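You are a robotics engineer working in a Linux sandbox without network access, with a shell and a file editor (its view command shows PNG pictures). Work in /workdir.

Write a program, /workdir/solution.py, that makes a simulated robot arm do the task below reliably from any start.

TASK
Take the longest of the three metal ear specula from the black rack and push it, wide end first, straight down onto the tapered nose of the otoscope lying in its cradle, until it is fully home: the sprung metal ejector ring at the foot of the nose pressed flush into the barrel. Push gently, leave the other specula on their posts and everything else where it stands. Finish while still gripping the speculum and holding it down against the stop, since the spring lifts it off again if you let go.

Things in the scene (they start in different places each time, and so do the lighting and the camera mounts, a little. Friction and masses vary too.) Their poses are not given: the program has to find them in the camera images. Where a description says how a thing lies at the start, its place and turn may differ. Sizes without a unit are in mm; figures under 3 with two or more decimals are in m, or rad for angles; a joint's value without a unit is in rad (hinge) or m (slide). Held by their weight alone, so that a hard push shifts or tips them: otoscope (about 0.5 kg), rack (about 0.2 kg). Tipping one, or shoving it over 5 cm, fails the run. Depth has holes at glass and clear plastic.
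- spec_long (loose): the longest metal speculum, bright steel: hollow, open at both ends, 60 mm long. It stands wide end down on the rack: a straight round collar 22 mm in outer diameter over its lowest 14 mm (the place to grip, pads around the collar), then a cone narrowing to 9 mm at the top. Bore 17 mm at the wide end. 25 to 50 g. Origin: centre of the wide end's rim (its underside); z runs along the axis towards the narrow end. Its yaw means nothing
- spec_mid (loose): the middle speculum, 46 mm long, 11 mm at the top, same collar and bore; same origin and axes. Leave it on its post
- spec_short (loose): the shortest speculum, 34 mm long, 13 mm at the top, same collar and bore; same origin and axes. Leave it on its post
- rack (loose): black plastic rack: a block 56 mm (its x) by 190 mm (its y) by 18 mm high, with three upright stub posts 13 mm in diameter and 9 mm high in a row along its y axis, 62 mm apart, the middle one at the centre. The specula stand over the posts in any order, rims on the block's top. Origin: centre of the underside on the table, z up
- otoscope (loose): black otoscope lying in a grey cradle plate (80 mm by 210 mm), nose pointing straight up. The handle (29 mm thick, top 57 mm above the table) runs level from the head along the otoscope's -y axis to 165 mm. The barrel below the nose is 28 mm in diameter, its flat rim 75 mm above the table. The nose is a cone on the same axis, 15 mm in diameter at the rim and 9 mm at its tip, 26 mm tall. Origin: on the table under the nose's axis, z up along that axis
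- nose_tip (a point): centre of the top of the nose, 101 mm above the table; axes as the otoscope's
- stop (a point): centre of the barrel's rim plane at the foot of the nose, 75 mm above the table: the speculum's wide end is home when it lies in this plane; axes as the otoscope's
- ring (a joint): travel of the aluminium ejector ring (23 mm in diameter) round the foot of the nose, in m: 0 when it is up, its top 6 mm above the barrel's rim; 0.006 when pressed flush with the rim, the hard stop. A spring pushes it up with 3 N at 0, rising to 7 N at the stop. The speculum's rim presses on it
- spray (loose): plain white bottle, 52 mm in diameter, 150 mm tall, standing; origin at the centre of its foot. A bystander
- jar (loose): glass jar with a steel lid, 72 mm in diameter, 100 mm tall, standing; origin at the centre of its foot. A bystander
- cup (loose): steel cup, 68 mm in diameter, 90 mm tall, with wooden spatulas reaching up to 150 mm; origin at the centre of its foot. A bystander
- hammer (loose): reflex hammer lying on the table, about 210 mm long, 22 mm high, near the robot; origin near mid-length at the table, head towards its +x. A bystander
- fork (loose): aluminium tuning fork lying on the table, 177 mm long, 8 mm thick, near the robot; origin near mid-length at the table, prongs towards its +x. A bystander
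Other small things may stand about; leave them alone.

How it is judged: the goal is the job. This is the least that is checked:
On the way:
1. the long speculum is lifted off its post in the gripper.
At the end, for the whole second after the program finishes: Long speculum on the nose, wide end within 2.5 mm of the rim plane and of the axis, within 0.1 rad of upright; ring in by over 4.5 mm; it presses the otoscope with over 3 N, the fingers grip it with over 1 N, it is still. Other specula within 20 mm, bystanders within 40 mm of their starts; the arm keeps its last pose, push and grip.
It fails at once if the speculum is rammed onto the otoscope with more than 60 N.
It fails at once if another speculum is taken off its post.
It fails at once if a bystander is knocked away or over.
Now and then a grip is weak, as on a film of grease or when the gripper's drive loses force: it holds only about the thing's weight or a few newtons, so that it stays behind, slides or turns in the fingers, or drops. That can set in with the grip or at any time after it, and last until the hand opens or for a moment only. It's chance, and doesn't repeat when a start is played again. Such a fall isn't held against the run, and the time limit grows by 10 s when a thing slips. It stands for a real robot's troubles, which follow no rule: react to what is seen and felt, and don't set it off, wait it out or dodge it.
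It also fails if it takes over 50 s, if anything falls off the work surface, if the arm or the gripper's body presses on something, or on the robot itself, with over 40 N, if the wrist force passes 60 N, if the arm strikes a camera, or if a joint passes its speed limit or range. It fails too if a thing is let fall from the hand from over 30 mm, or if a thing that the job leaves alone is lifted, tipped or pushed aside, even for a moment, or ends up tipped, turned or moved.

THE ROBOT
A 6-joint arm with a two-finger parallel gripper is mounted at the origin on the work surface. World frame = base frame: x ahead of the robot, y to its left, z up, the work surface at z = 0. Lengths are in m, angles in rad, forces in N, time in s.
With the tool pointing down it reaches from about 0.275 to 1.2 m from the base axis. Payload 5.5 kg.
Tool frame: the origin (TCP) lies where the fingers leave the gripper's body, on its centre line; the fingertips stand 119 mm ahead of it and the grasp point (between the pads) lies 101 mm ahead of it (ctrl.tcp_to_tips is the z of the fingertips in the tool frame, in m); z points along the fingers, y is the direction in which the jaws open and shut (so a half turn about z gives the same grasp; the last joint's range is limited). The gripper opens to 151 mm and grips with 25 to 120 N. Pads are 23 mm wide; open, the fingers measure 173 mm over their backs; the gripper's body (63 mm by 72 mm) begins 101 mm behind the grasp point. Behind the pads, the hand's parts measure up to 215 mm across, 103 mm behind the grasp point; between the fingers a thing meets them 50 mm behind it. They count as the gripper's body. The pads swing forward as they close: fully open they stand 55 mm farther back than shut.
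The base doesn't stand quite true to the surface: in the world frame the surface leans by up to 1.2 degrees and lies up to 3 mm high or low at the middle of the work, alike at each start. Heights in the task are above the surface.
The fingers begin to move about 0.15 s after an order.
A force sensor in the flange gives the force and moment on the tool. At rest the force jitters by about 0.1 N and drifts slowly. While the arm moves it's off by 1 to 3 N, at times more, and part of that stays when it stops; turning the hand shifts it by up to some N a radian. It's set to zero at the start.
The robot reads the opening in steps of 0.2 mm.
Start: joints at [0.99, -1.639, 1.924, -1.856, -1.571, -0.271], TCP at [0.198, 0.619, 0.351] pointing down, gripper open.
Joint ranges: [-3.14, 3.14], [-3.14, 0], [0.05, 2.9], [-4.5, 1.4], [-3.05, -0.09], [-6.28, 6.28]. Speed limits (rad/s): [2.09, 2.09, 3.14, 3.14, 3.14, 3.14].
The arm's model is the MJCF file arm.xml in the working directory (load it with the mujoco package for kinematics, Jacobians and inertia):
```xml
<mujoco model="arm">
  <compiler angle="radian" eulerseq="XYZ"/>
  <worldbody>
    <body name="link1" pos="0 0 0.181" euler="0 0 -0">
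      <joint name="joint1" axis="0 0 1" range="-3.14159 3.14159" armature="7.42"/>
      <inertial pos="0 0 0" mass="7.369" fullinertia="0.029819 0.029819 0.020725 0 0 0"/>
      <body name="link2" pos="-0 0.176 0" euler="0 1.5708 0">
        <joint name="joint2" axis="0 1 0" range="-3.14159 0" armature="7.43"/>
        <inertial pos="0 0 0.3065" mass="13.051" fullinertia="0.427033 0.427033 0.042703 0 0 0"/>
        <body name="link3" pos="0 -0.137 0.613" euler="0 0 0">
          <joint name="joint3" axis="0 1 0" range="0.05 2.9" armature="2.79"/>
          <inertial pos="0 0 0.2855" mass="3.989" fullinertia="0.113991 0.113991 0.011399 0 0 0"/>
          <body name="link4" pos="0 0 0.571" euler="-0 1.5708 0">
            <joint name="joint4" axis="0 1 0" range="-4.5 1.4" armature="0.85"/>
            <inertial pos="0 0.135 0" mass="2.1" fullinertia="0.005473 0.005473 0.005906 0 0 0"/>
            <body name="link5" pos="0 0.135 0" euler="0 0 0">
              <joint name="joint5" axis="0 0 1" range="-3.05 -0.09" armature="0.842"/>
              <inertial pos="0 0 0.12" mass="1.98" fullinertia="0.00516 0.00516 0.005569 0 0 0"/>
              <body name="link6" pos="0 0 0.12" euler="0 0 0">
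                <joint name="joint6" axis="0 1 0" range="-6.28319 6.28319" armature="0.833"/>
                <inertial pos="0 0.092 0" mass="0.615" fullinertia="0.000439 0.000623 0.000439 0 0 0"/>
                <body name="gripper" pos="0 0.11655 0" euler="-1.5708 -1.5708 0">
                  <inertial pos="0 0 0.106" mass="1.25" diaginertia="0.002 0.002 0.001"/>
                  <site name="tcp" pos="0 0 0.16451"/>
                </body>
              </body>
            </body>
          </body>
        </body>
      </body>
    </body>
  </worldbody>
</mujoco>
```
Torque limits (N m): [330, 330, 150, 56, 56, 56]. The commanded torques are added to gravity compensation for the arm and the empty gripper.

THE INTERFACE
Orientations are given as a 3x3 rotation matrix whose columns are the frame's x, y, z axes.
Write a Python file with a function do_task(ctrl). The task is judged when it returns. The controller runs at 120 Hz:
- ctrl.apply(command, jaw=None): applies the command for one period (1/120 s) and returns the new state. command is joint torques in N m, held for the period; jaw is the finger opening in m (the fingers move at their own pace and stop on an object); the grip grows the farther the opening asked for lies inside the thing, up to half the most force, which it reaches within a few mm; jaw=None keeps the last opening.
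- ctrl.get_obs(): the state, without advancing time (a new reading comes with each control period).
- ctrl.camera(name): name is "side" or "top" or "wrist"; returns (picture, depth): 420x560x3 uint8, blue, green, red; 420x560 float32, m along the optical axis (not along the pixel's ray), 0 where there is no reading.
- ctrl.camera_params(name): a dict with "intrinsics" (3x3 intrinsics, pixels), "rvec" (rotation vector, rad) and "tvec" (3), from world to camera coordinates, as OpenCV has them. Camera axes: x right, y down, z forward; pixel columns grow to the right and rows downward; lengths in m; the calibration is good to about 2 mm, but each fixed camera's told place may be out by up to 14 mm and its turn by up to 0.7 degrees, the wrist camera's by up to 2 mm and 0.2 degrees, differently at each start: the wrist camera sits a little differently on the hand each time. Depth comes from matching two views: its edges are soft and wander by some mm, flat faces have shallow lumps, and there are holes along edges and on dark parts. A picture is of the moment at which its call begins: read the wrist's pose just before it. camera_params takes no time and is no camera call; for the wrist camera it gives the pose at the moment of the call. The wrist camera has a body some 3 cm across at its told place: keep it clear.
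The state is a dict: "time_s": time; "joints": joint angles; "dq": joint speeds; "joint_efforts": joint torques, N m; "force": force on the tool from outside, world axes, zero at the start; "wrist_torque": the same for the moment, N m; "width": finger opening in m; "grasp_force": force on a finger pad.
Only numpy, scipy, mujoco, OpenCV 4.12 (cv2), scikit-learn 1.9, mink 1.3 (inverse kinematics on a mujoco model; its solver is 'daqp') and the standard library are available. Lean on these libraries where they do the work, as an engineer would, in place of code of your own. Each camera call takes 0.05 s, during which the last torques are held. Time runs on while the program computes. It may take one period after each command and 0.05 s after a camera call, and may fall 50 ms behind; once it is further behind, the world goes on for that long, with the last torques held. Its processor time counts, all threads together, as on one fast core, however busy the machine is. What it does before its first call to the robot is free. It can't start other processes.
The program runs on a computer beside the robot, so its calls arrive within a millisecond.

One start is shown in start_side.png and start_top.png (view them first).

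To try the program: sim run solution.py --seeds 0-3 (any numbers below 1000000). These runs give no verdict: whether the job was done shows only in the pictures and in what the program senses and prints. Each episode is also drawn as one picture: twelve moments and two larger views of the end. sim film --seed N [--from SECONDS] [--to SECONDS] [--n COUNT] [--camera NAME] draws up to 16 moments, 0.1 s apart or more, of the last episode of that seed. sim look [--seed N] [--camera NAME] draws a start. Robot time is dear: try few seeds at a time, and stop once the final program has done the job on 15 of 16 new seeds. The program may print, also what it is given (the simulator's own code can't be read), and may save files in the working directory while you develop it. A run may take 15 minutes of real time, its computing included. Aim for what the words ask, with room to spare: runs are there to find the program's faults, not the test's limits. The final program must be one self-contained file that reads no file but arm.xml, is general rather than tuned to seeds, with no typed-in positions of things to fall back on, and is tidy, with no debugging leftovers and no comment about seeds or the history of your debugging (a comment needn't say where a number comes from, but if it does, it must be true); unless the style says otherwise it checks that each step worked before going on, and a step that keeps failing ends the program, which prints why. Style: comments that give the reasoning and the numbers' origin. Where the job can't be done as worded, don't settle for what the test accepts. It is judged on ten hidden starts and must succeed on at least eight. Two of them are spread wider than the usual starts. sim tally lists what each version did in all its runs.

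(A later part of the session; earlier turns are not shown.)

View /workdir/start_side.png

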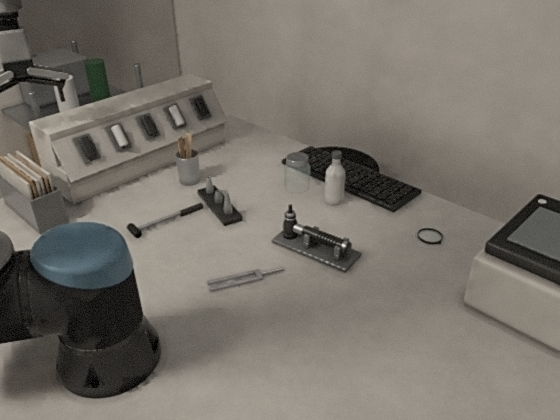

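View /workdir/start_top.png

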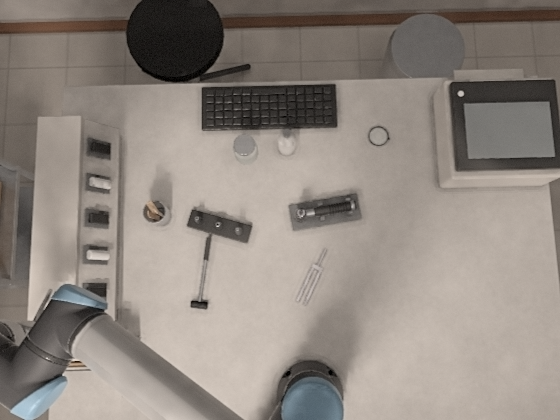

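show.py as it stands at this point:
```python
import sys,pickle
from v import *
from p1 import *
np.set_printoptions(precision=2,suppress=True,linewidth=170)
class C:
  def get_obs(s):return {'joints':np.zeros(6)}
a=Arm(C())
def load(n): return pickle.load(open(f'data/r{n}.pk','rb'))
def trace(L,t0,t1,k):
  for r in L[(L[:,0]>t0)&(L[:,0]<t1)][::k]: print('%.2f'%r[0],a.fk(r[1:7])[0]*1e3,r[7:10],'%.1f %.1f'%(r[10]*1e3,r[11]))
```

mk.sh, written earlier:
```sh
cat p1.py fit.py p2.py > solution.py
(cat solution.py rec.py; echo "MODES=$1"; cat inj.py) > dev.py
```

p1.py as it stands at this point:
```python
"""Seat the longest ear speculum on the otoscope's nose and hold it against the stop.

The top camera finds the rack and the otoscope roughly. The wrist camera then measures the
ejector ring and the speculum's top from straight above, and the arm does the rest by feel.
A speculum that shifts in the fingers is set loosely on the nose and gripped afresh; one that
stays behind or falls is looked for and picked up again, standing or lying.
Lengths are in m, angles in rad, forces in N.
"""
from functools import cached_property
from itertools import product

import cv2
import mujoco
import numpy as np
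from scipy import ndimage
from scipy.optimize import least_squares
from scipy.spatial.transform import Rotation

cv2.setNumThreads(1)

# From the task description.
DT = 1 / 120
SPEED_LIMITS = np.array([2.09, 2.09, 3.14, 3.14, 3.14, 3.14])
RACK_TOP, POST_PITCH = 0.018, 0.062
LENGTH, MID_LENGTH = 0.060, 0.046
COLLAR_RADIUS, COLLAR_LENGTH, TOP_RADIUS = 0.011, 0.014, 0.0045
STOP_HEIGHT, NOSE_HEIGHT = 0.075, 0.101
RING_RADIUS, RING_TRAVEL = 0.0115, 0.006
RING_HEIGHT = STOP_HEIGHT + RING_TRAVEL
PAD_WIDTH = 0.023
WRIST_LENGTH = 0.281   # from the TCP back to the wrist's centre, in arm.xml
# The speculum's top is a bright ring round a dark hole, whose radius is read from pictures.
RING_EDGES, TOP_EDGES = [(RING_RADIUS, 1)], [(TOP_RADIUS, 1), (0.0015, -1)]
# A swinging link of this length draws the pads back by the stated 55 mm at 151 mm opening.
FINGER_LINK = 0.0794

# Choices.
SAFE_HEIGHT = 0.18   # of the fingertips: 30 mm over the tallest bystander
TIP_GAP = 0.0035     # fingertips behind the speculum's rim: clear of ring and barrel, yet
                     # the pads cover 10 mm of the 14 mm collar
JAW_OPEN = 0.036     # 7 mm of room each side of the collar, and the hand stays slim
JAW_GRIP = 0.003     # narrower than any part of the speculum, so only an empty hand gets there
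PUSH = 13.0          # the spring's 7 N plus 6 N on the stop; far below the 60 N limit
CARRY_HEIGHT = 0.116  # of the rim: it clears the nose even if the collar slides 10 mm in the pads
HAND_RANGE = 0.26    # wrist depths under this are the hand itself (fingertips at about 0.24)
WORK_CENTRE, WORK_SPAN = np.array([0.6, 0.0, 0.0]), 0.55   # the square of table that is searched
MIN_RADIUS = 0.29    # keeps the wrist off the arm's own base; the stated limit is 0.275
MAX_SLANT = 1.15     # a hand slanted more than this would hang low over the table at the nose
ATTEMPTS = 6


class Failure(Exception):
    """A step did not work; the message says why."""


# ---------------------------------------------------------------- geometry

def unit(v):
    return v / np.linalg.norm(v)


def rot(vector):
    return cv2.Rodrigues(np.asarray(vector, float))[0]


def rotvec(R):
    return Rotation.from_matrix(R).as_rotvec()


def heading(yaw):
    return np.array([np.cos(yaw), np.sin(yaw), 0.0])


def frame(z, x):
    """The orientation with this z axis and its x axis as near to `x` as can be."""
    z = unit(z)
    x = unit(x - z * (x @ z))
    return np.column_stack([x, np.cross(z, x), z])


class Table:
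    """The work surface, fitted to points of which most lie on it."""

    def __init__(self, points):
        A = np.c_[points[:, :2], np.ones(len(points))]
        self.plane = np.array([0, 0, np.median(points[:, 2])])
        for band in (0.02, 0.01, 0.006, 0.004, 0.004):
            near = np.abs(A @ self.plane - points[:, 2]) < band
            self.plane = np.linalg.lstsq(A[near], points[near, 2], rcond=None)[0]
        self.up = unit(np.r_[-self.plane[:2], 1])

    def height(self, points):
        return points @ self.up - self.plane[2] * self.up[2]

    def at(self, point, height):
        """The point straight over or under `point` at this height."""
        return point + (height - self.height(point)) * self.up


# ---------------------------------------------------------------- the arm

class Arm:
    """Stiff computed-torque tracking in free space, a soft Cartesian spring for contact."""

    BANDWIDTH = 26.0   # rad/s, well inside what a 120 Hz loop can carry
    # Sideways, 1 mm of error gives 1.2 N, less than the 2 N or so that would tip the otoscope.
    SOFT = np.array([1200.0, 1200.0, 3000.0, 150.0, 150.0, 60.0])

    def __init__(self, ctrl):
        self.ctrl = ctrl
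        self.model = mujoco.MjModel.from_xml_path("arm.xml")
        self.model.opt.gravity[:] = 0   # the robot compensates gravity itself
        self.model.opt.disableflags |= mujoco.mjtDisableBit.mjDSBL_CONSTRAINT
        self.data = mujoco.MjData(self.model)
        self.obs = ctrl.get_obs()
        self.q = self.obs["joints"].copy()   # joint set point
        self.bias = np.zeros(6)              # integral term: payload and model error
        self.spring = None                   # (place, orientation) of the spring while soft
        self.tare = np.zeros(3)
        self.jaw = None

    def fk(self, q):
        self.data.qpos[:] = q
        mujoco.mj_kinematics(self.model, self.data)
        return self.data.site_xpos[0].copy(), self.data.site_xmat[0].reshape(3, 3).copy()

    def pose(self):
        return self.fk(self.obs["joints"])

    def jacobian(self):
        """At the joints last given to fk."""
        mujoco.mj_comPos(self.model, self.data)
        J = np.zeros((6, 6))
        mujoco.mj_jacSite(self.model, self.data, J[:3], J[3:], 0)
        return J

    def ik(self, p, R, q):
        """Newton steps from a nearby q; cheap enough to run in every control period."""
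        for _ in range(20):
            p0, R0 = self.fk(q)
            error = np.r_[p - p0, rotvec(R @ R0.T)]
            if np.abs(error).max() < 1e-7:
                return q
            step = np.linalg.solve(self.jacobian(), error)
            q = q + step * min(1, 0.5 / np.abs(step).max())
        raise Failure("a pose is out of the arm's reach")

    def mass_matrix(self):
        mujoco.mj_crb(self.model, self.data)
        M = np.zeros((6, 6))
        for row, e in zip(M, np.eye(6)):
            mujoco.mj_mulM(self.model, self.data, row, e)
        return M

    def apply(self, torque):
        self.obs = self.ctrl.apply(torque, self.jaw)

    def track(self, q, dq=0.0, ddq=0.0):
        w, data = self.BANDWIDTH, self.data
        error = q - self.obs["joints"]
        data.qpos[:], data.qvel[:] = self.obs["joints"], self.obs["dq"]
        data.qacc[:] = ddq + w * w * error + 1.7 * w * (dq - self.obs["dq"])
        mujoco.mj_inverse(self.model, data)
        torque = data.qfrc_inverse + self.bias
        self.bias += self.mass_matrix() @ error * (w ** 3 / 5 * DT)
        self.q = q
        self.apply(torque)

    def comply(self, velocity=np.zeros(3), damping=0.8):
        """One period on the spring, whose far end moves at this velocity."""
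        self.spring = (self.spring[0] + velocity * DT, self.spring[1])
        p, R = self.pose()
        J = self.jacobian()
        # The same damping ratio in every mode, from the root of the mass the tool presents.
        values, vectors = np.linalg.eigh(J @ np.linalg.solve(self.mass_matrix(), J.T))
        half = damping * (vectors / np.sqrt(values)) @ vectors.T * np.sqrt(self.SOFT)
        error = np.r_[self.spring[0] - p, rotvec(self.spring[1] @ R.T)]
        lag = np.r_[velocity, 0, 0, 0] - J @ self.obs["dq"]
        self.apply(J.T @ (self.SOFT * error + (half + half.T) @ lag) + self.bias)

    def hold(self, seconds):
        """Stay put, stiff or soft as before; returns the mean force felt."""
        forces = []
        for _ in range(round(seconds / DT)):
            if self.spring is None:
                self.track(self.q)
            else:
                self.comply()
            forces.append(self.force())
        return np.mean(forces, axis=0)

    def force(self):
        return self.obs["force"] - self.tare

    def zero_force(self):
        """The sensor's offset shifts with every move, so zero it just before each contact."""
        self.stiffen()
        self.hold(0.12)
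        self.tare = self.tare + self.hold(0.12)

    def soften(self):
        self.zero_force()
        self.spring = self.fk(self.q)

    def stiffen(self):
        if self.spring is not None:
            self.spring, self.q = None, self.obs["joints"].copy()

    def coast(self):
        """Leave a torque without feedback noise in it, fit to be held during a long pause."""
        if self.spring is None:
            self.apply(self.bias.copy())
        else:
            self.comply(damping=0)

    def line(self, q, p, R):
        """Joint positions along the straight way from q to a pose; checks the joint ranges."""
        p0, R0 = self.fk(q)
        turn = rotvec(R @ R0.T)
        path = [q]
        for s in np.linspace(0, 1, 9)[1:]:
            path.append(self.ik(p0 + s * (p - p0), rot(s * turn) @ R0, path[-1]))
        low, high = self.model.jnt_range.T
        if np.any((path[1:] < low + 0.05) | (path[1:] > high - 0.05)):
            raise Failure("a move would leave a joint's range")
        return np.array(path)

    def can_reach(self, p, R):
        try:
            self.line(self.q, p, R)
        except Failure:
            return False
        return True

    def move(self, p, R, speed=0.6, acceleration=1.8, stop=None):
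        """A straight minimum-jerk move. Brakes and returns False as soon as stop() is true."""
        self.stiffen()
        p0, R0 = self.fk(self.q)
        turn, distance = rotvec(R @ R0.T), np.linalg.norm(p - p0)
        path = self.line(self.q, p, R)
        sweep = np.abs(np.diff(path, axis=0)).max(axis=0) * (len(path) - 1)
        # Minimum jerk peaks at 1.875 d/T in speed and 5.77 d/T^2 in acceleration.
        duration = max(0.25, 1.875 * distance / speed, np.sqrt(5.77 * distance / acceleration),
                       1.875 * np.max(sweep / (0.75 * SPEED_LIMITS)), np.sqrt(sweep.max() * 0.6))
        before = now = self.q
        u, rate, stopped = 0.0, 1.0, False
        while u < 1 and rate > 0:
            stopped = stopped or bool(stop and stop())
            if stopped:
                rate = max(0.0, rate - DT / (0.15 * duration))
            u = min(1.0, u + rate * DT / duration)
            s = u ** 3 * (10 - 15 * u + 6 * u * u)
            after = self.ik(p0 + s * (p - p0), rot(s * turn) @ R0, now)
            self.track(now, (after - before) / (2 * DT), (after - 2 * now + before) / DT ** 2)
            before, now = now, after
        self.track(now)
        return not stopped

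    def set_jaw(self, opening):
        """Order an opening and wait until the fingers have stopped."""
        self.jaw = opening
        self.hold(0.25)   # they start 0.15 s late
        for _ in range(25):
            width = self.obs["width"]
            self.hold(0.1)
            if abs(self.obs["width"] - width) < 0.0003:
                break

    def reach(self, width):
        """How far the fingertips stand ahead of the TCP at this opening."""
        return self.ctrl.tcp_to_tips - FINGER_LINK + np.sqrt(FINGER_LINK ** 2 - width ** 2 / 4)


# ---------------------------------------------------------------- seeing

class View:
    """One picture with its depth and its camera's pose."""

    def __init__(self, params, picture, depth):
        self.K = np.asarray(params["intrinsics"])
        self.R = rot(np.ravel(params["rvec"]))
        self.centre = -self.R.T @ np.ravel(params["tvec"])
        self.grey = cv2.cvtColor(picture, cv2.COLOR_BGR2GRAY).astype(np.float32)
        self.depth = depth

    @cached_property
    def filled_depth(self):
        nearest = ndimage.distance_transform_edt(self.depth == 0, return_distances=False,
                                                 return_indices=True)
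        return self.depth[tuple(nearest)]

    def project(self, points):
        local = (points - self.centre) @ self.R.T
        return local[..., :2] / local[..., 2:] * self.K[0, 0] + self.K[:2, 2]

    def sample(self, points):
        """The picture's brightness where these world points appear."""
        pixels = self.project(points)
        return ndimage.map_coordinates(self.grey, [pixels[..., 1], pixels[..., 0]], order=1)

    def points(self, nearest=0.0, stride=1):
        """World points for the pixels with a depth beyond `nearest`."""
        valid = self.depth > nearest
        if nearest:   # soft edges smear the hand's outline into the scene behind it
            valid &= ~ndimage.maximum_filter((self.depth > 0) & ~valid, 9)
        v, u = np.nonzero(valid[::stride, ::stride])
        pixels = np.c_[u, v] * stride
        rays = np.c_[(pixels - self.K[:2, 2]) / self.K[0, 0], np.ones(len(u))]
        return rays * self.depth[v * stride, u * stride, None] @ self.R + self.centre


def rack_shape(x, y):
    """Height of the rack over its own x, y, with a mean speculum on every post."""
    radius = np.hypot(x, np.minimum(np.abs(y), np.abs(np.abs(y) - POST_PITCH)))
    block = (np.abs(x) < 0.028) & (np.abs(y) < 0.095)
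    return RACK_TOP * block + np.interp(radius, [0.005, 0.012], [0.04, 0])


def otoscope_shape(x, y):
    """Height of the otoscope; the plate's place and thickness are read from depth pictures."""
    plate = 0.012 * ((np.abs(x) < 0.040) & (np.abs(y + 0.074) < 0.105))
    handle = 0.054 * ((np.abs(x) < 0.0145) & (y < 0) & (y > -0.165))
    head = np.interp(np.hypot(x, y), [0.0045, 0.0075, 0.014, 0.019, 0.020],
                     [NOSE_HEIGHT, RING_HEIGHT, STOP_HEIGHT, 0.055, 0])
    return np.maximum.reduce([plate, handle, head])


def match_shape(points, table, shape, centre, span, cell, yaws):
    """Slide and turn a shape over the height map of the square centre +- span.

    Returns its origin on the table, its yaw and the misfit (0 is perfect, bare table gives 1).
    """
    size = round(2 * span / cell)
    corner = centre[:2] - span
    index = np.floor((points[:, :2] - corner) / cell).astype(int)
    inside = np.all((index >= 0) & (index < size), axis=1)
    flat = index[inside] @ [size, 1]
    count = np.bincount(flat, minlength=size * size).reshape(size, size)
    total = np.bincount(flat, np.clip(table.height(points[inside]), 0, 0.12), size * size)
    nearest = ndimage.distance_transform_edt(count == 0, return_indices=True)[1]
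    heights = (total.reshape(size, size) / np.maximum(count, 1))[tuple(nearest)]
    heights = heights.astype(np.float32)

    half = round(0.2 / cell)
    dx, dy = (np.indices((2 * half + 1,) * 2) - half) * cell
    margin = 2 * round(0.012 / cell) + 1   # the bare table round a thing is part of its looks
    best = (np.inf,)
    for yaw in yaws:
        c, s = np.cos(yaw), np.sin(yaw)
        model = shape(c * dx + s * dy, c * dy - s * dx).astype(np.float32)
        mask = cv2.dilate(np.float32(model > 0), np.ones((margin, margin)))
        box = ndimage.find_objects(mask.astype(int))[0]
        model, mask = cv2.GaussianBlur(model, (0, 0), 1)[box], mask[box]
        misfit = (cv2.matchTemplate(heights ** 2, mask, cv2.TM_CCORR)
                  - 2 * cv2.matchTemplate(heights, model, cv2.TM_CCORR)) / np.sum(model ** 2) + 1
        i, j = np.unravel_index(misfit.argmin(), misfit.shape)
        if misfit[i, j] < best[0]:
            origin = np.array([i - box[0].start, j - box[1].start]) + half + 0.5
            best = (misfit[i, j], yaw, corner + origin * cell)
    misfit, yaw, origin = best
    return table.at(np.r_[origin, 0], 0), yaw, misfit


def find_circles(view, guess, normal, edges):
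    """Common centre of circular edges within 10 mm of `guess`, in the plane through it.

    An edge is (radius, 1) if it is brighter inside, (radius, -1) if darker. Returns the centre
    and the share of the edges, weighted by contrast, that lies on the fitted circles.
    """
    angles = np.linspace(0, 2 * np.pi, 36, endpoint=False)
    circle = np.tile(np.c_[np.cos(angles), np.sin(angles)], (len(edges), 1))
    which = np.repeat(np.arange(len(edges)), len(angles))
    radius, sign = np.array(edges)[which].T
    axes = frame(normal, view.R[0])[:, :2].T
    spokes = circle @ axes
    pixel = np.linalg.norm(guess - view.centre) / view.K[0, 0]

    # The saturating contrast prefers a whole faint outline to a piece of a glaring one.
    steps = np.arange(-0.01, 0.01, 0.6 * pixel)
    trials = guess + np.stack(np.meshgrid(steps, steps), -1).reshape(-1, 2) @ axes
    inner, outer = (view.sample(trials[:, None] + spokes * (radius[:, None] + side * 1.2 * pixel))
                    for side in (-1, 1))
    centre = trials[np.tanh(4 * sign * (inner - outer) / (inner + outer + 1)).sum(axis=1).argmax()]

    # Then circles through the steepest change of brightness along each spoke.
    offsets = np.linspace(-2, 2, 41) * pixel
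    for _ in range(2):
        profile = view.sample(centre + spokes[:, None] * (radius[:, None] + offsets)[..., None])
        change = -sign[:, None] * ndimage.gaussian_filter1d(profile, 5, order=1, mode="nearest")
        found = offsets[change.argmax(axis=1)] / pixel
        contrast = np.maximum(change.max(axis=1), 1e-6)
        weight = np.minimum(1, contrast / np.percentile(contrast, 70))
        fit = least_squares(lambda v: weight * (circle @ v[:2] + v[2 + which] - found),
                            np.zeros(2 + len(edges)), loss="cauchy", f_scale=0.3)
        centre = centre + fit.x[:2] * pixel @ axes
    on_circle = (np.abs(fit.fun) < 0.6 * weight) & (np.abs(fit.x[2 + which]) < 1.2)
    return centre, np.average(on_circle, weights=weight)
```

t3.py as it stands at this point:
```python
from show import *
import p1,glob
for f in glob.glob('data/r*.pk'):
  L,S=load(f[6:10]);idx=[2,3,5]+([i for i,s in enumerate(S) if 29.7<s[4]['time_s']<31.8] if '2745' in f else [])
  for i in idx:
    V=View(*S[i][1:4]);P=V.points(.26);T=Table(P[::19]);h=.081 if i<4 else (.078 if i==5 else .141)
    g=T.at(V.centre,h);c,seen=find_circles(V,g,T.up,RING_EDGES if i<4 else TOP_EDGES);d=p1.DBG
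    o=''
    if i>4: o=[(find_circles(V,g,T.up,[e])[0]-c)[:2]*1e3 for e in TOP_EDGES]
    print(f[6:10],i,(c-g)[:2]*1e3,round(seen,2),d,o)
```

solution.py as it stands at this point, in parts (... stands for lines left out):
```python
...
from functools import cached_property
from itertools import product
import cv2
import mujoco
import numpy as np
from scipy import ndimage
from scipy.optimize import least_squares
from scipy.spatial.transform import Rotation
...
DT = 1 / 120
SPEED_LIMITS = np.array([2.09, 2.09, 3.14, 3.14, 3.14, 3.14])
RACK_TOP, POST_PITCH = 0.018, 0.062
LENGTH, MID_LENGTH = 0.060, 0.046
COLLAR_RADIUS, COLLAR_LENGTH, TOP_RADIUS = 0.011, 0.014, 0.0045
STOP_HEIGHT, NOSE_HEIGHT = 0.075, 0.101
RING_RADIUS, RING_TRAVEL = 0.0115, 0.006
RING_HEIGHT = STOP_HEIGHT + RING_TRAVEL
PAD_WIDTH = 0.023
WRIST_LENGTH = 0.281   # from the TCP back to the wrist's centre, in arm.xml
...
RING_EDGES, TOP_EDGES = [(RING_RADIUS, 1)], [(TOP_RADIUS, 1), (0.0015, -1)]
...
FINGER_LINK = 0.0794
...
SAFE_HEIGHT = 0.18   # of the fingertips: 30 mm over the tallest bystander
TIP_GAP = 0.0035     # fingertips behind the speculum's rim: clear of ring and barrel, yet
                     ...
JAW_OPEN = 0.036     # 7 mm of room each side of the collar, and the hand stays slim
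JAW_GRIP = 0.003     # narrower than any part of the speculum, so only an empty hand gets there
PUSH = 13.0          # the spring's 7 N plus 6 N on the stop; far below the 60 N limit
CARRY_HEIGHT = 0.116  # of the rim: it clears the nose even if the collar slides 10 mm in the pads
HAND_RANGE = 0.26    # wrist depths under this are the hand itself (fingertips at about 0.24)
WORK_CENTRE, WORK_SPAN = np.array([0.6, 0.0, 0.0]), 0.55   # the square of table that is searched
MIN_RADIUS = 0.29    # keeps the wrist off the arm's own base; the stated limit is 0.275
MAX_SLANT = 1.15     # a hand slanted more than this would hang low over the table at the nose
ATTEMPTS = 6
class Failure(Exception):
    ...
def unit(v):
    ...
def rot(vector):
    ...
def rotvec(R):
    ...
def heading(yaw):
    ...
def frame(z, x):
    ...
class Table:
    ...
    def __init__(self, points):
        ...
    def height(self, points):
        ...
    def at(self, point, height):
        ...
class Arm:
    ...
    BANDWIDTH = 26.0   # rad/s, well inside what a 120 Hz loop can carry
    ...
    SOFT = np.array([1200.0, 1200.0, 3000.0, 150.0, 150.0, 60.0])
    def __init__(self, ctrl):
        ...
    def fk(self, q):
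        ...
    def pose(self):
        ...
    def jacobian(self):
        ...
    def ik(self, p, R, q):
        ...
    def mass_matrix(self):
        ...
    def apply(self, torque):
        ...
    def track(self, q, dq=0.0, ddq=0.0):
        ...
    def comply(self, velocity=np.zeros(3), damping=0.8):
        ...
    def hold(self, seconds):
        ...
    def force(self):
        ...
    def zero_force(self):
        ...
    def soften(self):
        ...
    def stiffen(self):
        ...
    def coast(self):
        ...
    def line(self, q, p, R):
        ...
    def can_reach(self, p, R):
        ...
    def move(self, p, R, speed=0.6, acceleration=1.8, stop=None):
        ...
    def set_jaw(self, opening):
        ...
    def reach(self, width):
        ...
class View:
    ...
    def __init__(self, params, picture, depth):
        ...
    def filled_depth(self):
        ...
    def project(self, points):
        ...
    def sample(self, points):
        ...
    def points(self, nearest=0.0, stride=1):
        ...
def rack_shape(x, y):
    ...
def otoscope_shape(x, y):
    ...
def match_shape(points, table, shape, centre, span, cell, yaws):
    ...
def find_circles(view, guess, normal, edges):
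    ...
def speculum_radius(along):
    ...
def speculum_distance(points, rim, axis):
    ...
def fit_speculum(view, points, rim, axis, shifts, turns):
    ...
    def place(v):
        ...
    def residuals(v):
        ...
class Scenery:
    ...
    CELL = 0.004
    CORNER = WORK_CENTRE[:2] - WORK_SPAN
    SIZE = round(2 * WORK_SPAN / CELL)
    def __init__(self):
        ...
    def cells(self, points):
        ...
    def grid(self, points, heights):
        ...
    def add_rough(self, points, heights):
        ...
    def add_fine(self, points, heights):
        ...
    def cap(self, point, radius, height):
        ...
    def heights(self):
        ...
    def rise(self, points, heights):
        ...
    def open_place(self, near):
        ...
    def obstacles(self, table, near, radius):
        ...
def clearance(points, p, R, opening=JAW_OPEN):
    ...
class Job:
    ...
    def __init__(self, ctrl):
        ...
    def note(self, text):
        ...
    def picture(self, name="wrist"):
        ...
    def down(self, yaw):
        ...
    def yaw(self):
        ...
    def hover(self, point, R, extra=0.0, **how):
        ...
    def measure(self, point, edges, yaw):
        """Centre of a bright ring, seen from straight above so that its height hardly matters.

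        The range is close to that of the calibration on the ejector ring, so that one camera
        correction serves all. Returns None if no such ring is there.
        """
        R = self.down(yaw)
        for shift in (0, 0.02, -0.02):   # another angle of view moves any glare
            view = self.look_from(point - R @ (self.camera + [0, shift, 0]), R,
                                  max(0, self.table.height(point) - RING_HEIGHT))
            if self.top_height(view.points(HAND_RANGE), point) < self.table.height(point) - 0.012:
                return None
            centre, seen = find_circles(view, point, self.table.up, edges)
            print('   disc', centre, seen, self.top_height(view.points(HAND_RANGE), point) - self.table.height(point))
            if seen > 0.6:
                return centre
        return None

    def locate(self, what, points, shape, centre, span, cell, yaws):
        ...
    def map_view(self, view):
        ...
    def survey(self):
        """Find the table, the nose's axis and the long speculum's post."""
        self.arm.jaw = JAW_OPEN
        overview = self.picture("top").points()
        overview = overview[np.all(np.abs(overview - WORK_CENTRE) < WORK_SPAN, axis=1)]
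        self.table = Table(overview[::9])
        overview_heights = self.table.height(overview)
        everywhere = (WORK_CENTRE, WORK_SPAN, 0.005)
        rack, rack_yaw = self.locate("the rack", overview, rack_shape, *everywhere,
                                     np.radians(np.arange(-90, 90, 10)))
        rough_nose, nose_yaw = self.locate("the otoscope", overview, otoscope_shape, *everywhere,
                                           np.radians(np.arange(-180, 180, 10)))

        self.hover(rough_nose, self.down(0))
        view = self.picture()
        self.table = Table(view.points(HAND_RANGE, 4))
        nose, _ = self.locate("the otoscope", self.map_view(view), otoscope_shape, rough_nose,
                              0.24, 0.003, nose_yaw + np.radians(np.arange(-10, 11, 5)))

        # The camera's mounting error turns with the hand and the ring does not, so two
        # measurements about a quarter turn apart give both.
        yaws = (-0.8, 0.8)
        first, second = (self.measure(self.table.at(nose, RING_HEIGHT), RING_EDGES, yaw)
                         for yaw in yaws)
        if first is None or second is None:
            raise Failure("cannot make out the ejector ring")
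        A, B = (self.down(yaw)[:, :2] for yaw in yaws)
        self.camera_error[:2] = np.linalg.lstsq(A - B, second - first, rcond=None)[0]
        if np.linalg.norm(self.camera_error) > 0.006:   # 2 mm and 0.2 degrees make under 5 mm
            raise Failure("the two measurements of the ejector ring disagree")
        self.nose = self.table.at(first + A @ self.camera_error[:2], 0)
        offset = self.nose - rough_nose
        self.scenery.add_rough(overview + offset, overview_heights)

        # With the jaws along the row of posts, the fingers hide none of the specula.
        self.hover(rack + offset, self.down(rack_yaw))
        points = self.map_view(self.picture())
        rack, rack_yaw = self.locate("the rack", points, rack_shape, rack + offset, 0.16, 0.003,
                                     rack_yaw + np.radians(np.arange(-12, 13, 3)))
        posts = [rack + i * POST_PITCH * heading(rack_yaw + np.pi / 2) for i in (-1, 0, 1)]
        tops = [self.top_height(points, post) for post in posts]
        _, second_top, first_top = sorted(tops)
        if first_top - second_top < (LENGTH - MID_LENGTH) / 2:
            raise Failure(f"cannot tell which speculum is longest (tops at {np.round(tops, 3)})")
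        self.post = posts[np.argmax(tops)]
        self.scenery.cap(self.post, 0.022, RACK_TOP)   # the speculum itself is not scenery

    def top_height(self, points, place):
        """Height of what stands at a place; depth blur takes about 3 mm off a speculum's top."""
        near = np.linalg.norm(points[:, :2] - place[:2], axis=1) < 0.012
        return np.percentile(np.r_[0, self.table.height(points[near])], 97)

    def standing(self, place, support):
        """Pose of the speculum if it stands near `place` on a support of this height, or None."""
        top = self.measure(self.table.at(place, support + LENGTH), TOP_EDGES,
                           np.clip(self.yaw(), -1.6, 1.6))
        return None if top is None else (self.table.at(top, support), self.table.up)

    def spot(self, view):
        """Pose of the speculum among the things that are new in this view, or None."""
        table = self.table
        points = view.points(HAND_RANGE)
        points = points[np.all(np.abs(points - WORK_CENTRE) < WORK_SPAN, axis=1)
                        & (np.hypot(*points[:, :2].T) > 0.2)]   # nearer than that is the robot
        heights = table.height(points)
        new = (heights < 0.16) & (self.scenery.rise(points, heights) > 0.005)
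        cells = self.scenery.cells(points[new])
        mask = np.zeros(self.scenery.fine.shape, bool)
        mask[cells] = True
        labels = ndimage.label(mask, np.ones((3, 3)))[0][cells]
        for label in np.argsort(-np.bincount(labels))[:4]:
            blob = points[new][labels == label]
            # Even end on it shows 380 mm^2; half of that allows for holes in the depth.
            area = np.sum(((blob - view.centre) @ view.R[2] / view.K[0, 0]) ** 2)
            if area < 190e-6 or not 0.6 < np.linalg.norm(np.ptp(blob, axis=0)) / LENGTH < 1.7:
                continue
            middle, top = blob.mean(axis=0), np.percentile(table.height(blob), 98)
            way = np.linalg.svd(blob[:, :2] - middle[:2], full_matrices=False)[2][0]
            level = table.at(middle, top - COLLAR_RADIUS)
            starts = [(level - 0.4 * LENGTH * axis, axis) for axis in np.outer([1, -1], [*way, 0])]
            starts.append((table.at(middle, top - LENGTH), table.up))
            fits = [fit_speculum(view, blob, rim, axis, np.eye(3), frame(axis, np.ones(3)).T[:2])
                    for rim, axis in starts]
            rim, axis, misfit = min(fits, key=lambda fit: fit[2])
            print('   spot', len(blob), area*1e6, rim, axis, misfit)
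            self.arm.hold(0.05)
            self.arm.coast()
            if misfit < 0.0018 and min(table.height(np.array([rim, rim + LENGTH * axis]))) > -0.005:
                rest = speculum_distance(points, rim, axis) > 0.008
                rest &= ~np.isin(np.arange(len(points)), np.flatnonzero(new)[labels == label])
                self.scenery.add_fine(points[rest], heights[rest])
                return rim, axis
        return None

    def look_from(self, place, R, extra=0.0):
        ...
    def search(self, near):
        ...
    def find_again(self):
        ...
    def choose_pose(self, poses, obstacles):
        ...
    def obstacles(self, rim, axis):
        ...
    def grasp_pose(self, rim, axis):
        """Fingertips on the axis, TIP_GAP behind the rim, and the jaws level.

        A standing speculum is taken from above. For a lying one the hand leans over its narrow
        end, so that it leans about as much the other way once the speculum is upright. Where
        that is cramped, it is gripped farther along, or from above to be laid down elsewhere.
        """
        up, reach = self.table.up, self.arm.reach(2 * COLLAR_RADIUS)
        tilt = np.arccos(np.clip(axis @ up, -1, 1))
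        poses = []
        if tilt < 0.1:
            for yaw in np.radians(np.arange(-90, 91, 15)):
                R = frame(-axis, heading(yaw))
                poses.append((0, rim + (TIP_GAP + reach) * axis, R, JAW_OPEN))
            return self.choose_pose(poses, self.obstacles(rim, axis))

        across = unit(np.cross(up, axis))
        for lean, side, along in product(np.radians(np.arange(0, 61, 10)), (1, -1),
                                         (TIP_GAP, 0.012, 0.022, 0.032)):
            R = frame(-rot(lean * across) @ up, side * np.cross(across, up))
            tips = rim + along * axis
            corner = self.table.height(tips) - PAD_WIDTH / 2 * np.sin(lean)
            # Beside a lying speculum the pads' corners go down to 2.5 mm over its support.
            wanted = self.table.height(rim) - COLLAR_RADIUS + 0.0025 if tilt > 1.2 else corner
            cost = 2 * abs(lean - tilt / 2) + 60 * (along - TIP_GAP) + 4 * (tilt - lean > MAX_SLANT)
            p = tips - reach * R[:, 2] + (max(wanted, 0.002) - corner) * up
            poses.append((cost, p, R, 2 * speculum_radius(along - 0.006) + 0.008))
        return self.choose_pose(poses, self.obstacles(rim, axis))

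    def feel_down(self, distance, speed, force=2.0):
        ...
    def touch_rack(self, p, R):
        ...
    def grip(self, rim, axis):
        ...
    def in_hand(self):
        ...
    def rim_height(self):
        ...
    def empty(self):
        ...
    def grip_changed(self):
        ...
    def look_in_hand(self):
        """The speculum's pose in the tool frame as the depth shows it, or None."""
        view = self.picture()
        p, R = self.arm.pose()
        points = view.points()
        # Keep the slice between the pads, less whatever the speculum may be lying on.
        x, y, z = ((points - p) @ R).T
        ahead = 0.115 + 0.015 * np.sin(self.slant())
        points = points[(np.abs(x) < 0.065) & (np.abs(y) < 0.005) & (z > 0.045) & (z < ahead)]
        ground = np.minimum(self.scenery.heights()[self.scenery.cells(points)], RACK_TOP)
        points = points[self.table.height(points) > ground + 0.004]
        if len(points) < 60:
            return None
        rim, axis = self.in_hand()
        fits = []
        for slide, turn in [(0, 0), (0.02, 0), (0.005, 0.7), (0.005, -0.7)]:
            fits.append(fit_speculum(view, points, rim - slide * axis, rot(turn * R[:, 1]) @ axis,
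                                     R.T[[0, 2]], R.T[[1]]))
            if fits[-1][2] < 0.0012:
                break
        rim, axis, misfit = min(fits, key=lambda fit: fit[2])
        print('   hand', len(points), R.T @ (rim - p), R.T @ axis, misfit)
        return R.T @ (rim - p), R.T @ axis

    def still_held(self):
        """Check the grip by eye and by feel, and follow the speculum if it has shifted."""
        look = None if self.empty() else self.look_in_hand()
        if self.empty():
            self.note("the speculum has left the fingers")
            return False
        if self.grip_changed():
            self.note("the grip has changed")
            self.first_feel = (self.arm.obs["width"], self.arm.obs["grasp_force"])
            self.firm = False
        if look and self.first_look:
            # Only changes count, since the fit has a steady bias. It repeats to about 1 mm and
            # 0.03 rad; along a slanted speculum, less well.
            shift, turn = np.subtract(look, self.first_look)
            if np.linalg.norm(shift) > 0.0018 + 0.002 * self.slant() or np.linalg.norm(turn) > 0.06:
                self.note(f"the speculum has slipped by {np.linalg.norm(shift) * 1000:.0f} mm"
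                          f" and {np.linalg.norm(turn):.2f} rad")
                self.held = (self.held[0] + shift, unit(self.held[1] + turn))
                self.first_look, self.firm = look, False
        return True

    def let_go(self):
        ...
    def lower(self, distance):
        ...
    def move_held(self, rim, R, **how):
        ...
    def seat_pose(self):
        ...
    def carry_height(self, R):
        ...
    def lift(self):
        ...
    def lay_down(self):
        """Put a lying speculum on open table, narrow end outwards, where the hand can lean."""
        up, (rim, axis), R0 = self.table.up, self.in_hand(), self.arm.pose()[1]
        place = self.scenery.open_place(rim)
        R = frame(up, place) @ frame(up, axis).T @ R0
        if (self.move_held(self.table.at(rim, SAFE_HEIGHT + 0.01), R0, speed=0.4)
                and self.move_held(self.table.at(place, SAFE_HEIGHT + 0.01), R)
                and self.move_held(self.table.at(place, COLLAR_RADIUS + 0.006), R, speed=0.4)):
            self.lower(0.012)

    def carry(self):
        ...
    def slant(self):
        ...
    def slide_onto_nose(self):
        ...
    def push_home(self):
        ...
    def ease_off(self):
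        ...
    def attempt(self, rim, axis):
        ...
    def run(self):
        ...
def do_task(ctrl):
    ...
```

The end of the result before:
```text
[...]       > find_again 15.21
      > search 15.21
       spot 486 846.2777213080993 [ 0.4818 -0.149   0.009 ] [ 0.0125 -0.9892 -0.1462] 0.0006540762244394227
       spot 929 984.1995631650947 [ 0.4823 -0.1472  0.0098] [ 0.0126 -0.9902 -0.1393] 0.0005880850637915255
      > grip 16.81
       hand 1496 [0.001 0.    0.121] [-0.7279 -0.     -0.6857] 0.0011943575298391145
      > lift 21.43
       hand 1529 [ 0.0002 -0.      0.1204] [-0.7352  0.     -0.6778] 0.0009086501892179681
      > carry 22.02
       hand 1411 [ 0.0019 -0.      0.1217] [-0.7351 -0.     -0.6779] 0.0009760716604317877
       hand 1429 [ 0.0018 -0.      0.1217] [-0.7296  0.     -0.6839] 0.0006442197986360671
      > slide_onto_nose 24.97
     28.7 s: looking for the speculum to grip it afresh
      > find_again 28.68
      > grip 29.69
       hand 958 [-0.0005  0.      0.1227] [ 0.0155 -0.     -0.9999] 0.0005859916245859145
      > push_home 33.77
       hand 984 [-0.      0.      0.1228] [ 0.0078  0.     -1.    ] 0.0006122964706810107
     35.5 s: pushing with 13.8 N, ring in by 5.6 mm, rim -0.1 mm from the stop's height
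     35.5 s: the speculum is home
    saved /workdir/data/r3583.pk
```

```bash
cd /workdir; python - <<'E'
s=open('p2.py').read()
def between(a,b,new):
    global s
    i=s.index(a); j=s.index(b,i); s=s[:i]+new+s[j:]
def rep(a,b):
    global s
    assert s.count(a)==1,(a,s.count(a)); s=s.replace(a,b)
rep('''        points = points[(np.abs(x) < 0.065) & (np.abs(y) < 0.005) & (z > 0.045) & (z < ahead)]
''','''        gap = min(0.005, self.arm.obs["width"] / 4)
        points = points[(np.abs(x) < 0.065) & (np.abs(y) < gap) & (z > 0.045) & (z < ahead)]
''')
rep("        return R.T @ (rim - p), R.T @ axis\n","        return (R.T @ (rim - p), R.T @ axis) if misfit < 0.003 else None\n")
rep("if np.linalg.norm(shift) > 0.0018 + 0.002 * self.slant() or np.linalg.norm(turn) > 0.06:","slack = 1 + self.slant()\n            if np.linalg.norm(shift) > 0.0018 * slack or np.linalg.norm(turn) > 0.06 * slack:")
rep("4 * (tilt - lean > MAX_SLANT)","6 * (tilt - lean > MAX_SLANT)")
rep("if misfit < 0.0018 and min(table.height(np.array([rim, rim + LENGTH * axis]))) > -0.005:","lowest = min(table.height(rim), table.height(rim + LENGTH * axis))\n            if misfit < 0.0014 and -0.005 < lowest < NOSE_HEIGHT + 0.005:")
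rep('''on open table, narrow end outwards, where the hand can lean."""''','''on open table, turned so that the hand can lean over it."""''')
rep('''        place = self.scenery.open_place(rim)
        R = frame(up, place) @ frame(up, axis).T @ R0
''','''        place = self.table.at(self.scenery.open_place(rim), COLLAR_RADIUS + 0.003)
        backs = [unit(up + heading(yaw)) for yaw in np.radians(np.arange(0, 360, 30))]
        poses = [(0, place + self.ctrl.tcp_to_tips * back, frame(-back, side * up), JAW_OPEN)
                 for back in backs for side in (1, -1)]
        leaning, _, _ = self.choose_pose(poses, self.obstacles(place, axis))
        R = frame(up, leaning - place) @ frame(up, axis).T @ R0
''')
open('p2.py','w').write(s)
E
r(){ sh mk.sh "[$1]"; sim run dev.py --seeds $2 | grep -v -e disc -e drawn -e '^1 run'; }
r "('carry',1.0,0.075,0.03,True)" 15; r "('carry',1.3,0.3,0.026,False)" 12;  r "('carry',1.0,0.05,0.0225,True)" 17
```

```text
seed 15: ran (37.2 s, 0.72 s of it while the program computed)
  peaks (forces smoothed over 0.04 s; joint_speed as a share of its limit): {'wrist_N': 18.08, 'joint_speed': 0.75}
  printed:
    MODE ('carry', 1.0, 0.075, 0.03, True)
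      > grip 7.49
       hand 850 [-0.0004 -0.      0.1237] [ 0.0089 -0.     -1.    ] 0.0017621491205555796
      > lift 11.58
       hand 842 [-0.0005 -0.      0.1239] [ 0.0134  0.     -0.9999] 0.0011127423184461283
      > carry 12.22
       hand 840 [-0.0001  0.      0.1234] [ 0.0021 -0.     -1.    ] 0.0006713364529709869
     13.9 s: the speculum has left the fingers
     15.0 s: looking for the speculum to grip it afresh
      > find_again 14.99
      > search 14.99
       spot 649 944.5484638605451 [0.6569 0.0518 0.0089] [ 0.7787 -0.618  -0.1078] 0.0006070247120432478
       spot 864 925.2450766504195 [0.6578 0.0528 0.0094] [ 0.7841 -0.6059 -0.1344] 0.000591404077264506
      > grip 16.3
       hand 189 [-0.0252  0.      0.1404] [ 0.7873 -0.     -0.6166] 0.0012086471716991761
      > lift 21.07
       hand 255 [-0.0258 -0.      0.1419] [ 0.7779 -0.     -0.6284] 0.0013803870198063639
      > carry 21.71
       hand 245 [-0.026  -0.      0.1417] [ 0.7818  0.     -0.6235] 0.0015473605880105881
       hand 248 [-0.0258  0.      0.1422] [ 0.7715  0.     -0.6363] 0.0016557647430984791
      > slide_onto_nose 25.12
     28.8 s: looking for the speculum to grip it afresh
      > find_again 28.83
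      > grip 30.07
       hand 834 [-0.0002 -0.      0.1236] [ 0.0094 -0.     -1.    ] 0.0006254182372415082
      > push_home 34.12
       hand 827 [0.0001 0.     0.1237] [-0.0019 -0.     -1.    ] 0.0006165572799977483
     35.9 s: pushing with 13.4 N, ring in by 5.8 mm, rim +0.0 mm from the stop's height
     35.9 s: the speculum is home
    saved /workdir/data/r9365.pk
seed 12: ran (48.55 s, 0.62 s of it while the program computed)
  peaks (forces smoothed over 0.04 s; joint_speed as a share of its limit): {'wrist_N': 19.38, 'joint_speed': 0.75}
  printed:
    MODE ('carry', 1.3, 0.3, 0.026, False)
      > grip 7.89
       hand 828 [-0.0007  0.      0.1227] [ 0.0189 -0.     -0.9998] 0.0011147926283871085
      > lift 12.03
       hand 818 [-0.0008 -0.      0.1229] [ 0.0275 -0.     -0.9996] 0.0008953960032698514
      > carry 12.62
       hand 827 [-0.0009  0.      0.1231] [ 0.0316  0.     -0.9995] 0.0005443639584332307
     14.4 s: the grip has changed
     14.6 s: the speculum has left the fingers
     15.7 s: looking for the speculum to grip it afresh
      > find_again 15.72
      > search 15.72
       spot 483 726.7108462055288 [0.6613 0.0316 0.0117] [ 0.1738 -0.9779 -0.1162] 0.000921275570278214
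       spot 738 778.3260959417224 [0.6641 0.0262 0.0112] [ 0.147  -0.9774 -0.1517] 0.0006099880104649501
       spot 736 774.2813873250692 [0.6631 0.0264 0.0116] [ 0.1636 -0.9727 -0.1646] 0.000603340699531381
      > grip 17.66
       hand 1050 [0.0028 0.     0.1133] [-0.9982 -0.     -0.0592] 0.0012137571930969419
      > lift 21.93
       hand 1082 [ 0.0023 -0.      0.1133] [-0.9983 -0.     -0.0583] 0.0010576395892544646
      > lay_down 22.51
       hand 1024 [0.0023 0.     0.1133] [-0.9988 -0.     -0.0497] 0.0005735984029152457
       hand 1004 [0.0024 0.     0.1131] [-0.9989 -0.     -0.0478] 0.0006763859561380393
       hand 1070 [ 0.0027 -0.      0.1128] [-0.999  -0.     -0.0451] 0.0009133142008458532
     27.5 s: looking for the speculum to grip it afresh
      > find_again 27.51
      > search 27.51
       spot 579 920.5737420054671 [0.5751 0.0341 0.0106] [ 0.0242 -0.9885 -0.1492] 0.0006706001749668638
       spot 983 1033.5596226746545 [0.5758 0.0365 0.0106] [-0.004  -0.9908 -0.1349] 0.0006927128096012832
      > grip 29.14
       hand 1229 [0.0021 0.     0.1207] [-0.7353  0.     -0.6777] 0.0010030812496453429
      > lift 33.29
       hand 1250 [0.001  0.     0.1201] [-0.733  -0.     -0.6802] 0.0010221672083375465
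      > carry 33.88
       hand 1174 [ 0.0022 -0.      0.1212] [-0.7296 -0.     -0.6839] 0.0007595815275072287
       hand 1139 [0.0021 0.     0.1209] [-0.7307 -0.     -0.6827] 0.0006463224404526971
      > slide_onto_nose 36.67
     40.4 s: looking for the speculum to grip it afresh
      > find_again 40.39
      > grip 41.39
       hand 858 [-0.0002 -0.      0.1225] [ 0.0178  0.     -0.9998] 0.0010407712664284546
      > push_home 45.46
       hand 849 [-0.0007  0.      0.1225] [ 0.0294 -0.     -0.9996] 0.0007733561237680541
     47.2 s: pushing with 14.1 N, ring in by 5.8 mm, rim -0.1 mm from the stop's height
     47.2 s: the speculum is home
    saved /workdir/data/r0370.pk
seed 17: ran (29.52 s, 0.28 s of it while the program computed)
  peaks (forces smoothed over 0.04 s; joint_speed as a share of its limit): {'wrist_N': 18.42, 'joint_speed': 0.74}
  printed:
    MODE ('carry', 1.0, 0.05, 0.0225, True)
      > grip 7.61
       hand 815 [-0.0005 -0.      0.1222] [ 0.0168  0.     -0.9999] 0.00168993081447737
      > lift 11.72
       hand 844 [-0.0002  0.      0.1227] [ 0.0048  0.     -1.    ] 0.0008683648268636096
      > carry 12.36
       hand 792 [-0.     -0.      0.1228] [ 0.01    0.     -0.9999] 0.000716919844469155
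       hand 766 [-0.0003 -0.      0.1242] [ 0.008  0.    -1.   ] 0.0006617988680622707
     14.9 s: the speculum has slipped by 2 mm and 0.01 rad
       hand 791 [-0.0002  0.      0.1242] [ 0.0032 -0.     -1.    ] 0.0009156891127418127
       hand 792 [ 0.0002 -0.      0.124 ] [-0.003 -0.    -1.   ] 0.000659568356072392
      > slide_onto_nose 15.72
     18.7 s: looking for the speculum to grip it afresh
      > find_again 18.73
      > grip 19.48
       hand 797 [-0.0087 -0.      0.1233] [ 0.0164  0.     -0.9999] 0.0007383719768787649
      > lift 22.91
       hand 815 [-0.0084  0.      0.1234] [ 0.0047  0.     -1.    ] 0.0006844581859387118
      > carry 23.49
       hand 813 [-0.0087 -0.      0.1233] [ 0.0158  0.     -0.9999] 0.0007913509988010849
       hand 805 [-0.0086  0.      0.1234] [ 0.01  0.   -1.  ] 0.0008064002730346252
      > slide_onto_nose 24.43
      > push_home 26.4
       hand 810 [-0.0086 -0.      0.123 ] [ 0.0184 -0.     -0.9998] 0.0007803162314075423
     28.2 s: pushing with 13.3 N, ring in by 5.7 mm, rim -1.0 mm from the stop's height
     28.2 s: the speculum is home
    saved /workdir/data/r2532.pk
```

```bash
cd /workdir; python -c "
from show import *
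I=[]
for n,t0,t1 in [('2532',18.7,19.6),('0370',40.4,41.5),('9365',28.8,30.2),('3583',28.7,29.8),('0226',22,22.8)]:
  L,S=load(n);s=[s for s in S if t0<s[4]['time_s']<t1][0];V=View(*s[1:4]);T=Table(V.points(.26,4));g=T.at(V.centre,.141)
  c,seen=find_circles(V,g,T.up,TOP_EDGES);print((c-g)*1e3,seen);u,v=V.project(g).astype(int);sl=np.s_[v-24:v+24,u-24:u+24]
  I+=[np.vstack([cv2.resize(s[2][sl],None,fx=7,fy=7,interpolation=2),cv2.resize(hm(cloud(s[1],s[3])[...,2],s[3],.07,.15)[sl],None,fx=7,fy=7,interpolation=0)])]
cv2.imwrite('m.png',np.hstack(I))
"
```

View /workdir/m.png

```text
[ 1.35 -1.3  -0.  ] 0.9887332342294292
[-0.83  2.76  0.01] 1.0
[-0.19  2.7   0.02] 1.0
[9.18 3.21 0.07] 0.8329585578071812
[ 0.51 -0.06  0.  ] 1.0
```

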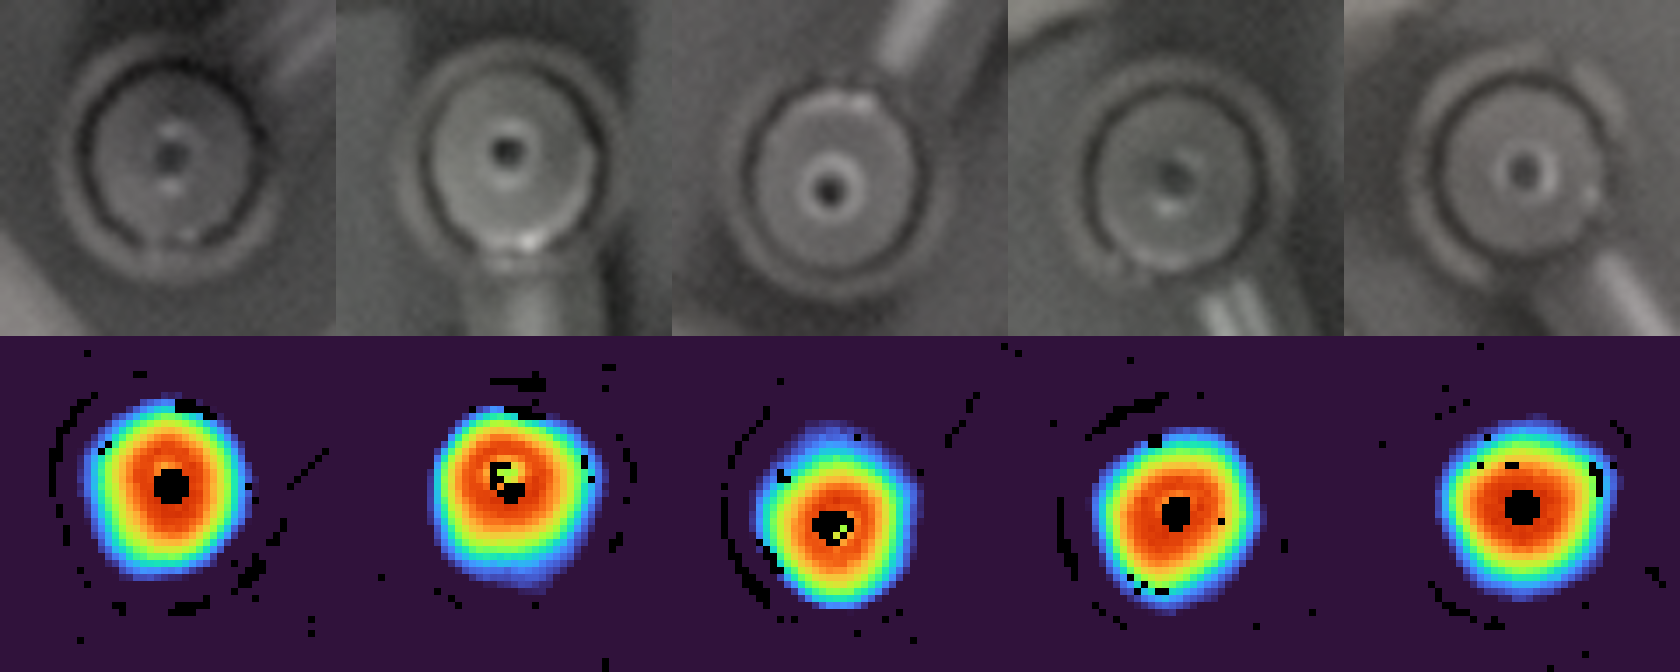

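```bash
cd /workdir; python - <<'E'
s=open('p2.py').read()
def between(a,b,new):
    global s
    i=s.index(a); j=s.index(b,i); s=s[:i]+new+s[j:]
def rep(a,b):
    global s
    assert s.count(a)==1,(a,s.count(a)); s=s.replace(a,b)
between("            if self.top_height(view.points(HAND_RANGE), point) <","                return centre",'''            # Depth finds the peak roughly but surely; the picture's edges then make it exact.
            peak = self.peak(view.points(HAND_RANGE), point)
            if self.table.height(peak - point + self.table.at(point, 0)) < -0.012:
                return None
            guess = self.table.at(peak, self.table.height(point))
            centre, seen = find_circles(view, guess, self.table.up, edges)
            print('   disc', (centre - guess)*1e3, seen)
            if seen > 0.7 and np.linalg.norm(centre - guess) < 0.003:
''')
rep("if self.table.height(peak - point + self.table.at(point, 0)) < -0.012:","if (point - peak) @ self.table.up > 0.012:")
between("    def top_height(","    def standing(",'''    def peak(self, points, place):
        """The top of what stands near a place; depth blur takes about 4 mm off a speculum."""
        points = np.vstack([self.table.at(place, 0),
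                            points[np.linalg.norm(points[:, :2] - place[:2], axis=1) < 0.016]])
        heights = self.table.height(points)
        top = np.percentile(heights, 98)
        return self.table.at(points[heights > top - 0.012].mean(axis=0), top)

''')
rep("tops = [self.top_height(points, post) for post in posts]","tops = [self.table.height(self.peak(points, post)) for post in posts]")
open('p2.py','w').write(s)
s=open('p1.py').read()
rep("np.arange(-0.01, 0.01, 0.6","np.arange(-0.003, 0.003, 0.5");rep("within 10 mm of","within 3 mm of")
open('p1.py','w').write(s)
E
sh mk.sh "[]"; cat > t4.py <<'E'
from show import *
import glob, solution as s_
for f in glob.glob('data/r*.pk'):
  L,S=load(f[6:10]);out=[]
  for i,s in enumerate(S):
    if s[0]!='wrist' or s[4]['width']<.024: continue
    V=View(*s[1:4]);P=V.points(.26);T=Table(P[::19]);j=s_.Job.__new__(s_.Job);j.table=T
    pk=j.peak(P,T.at(V.centre,0));h=T.height(pk)
    if h<.07: continue
    ring=.09<h<.11;g=T.at(pk,.081 if ring else .078 if h<.1 else .141);c,seen=s_.find_circles(V,g,T.up,RING_EDGES if ring else TOP_EDGES)
    out.append('h%.0f d%.1f s%.2f'%(h*1e3,np.linalg.norm(c-g)*1e3,seen))
  V=View(*S[4][1:4]);P=V.points(.26);T=j.table=Table(P[::19]);p,R=a.fk(S[4][4]['joints']);y0=np.arctan2(R[1,0],R[0,0])
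  o,y,m=match_shape(P,T,rack_shape,p,.16,.003,y0+np.radians(np.arange(-12,13,3)))
  print(f[6:10],out,np.sort([T.height(j.peak(P,o+i*.062*heading(y+np.pi/2))) for i in (-1,0,1)])*1e3)
E
python t4.py
```

```text
0370 ['h100 d0.4 s0.97', 'h99 d0.2 s1.00', 'h73 d0.6 s1.00', 'h103 d6.0 s0.54', 'h138 d0.7 s1.00'] [49.38 61.28 74.68]
0226 ['h100 d0.3 s1.00', 'h101 d0.4 s0.99', 'h101 d4.4 s0.46', 'h74 d0.6 s1.00', 'h141 d0.3 s1.00'] [48.98 60.47 74.36]
2009 ['h100 d1.0 s1.00', 'h100 d0.6 s0.97', 'h74 d1.3 s1.00'] [49.44 60.08 74.63]
9365 ['h100 d0.5 s1.00', 'h100 d0.6 s0.98', 'h97 d6.0 s0.45', 'h74 d0.4 s1.00', 'h151 d0.9 s0.80', 'h139 d0.9 s1.00'] [49.28 60.83 74.33]
3789 ['h99 d0.2 s1.00', 'h100 d0.1 s1.00', 'h74 d0.2 s1.00'] [49.26 60.15 74.92]
2532 ['h100 d0.2 s1.00', 'h100 d0.7 s1.00', 'h74 d0.6 s1.00', 'h140 d1.1 s0.99'] [49.04 60.58 75.33]
3913 ['h100 d0.7 s1.00', 'h99 d1.0 s1.00', 'h73 d0.9 s1.00', 'h74 d0.9 s1.00'] [49.31 60.25 74.83]
3407 ['h100 d0.8 s1.00', 'h100 d0.7 s1.00', 'h74 d1.1 s1.00'] [49.08 61.19 73.95]
2745 ['h100 d0.3 s1.00', 'h100 d0.6 s0.97', 'h74 d0.9 s1.00', 'h138 d0.7 s1.00', 'h129 d2.4 s0.69'] [49.11 60.75 74.9 ]
1535 ['h101 d0.4 s1.00', 'h100 d0.7 s1.00', 'h75 d0.1 s1.00'] [49.72 61.03 74.85]
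1301 ['h100 d0.7 s0.97', 'h100 d0.5 s1.00', 'h73 d0.6 s1.00'] [49.78 60.3  74.87]
2330 ['h100 d0.4 s1.00', 'h100 d0.1 s0.98', 'h74 d1.1 s1.00'] [48.71 60.53 75.25]
3396 ['h100 d0.5 s0.98', 'h101 d0.3 s1.00', 'h74 d0.6 s1.00'] [50.02 60.96 74.6 ]
9566 ['h100 d0.1 s1.00', 'h101 d0.7 s1.00', 'h95 d5.7 s0.46', 'h74 d0.6 s1.00'] [49.03 60.6  74.99]
3926 ['h100 d0.8 s1.00', 'h101 d0.8 s1.00', 'h101 d3.8 s0.33', 'h74 d0.9 s1.00'] [49.49 60.77 75.24]
5013 ['h101 d0.4 s0.96', 'h101 d0.4 s0.94', 'h74 d0.4 s1.00'] [49.26 60.79 75.24]
3583 ['h101 d0.8 s1.00', 'h101 d0.8 s1.00', 'h74 d0.3 s1.00', 'h140 d0.4 s1.00'] [48.43 60.54 74.55]
```

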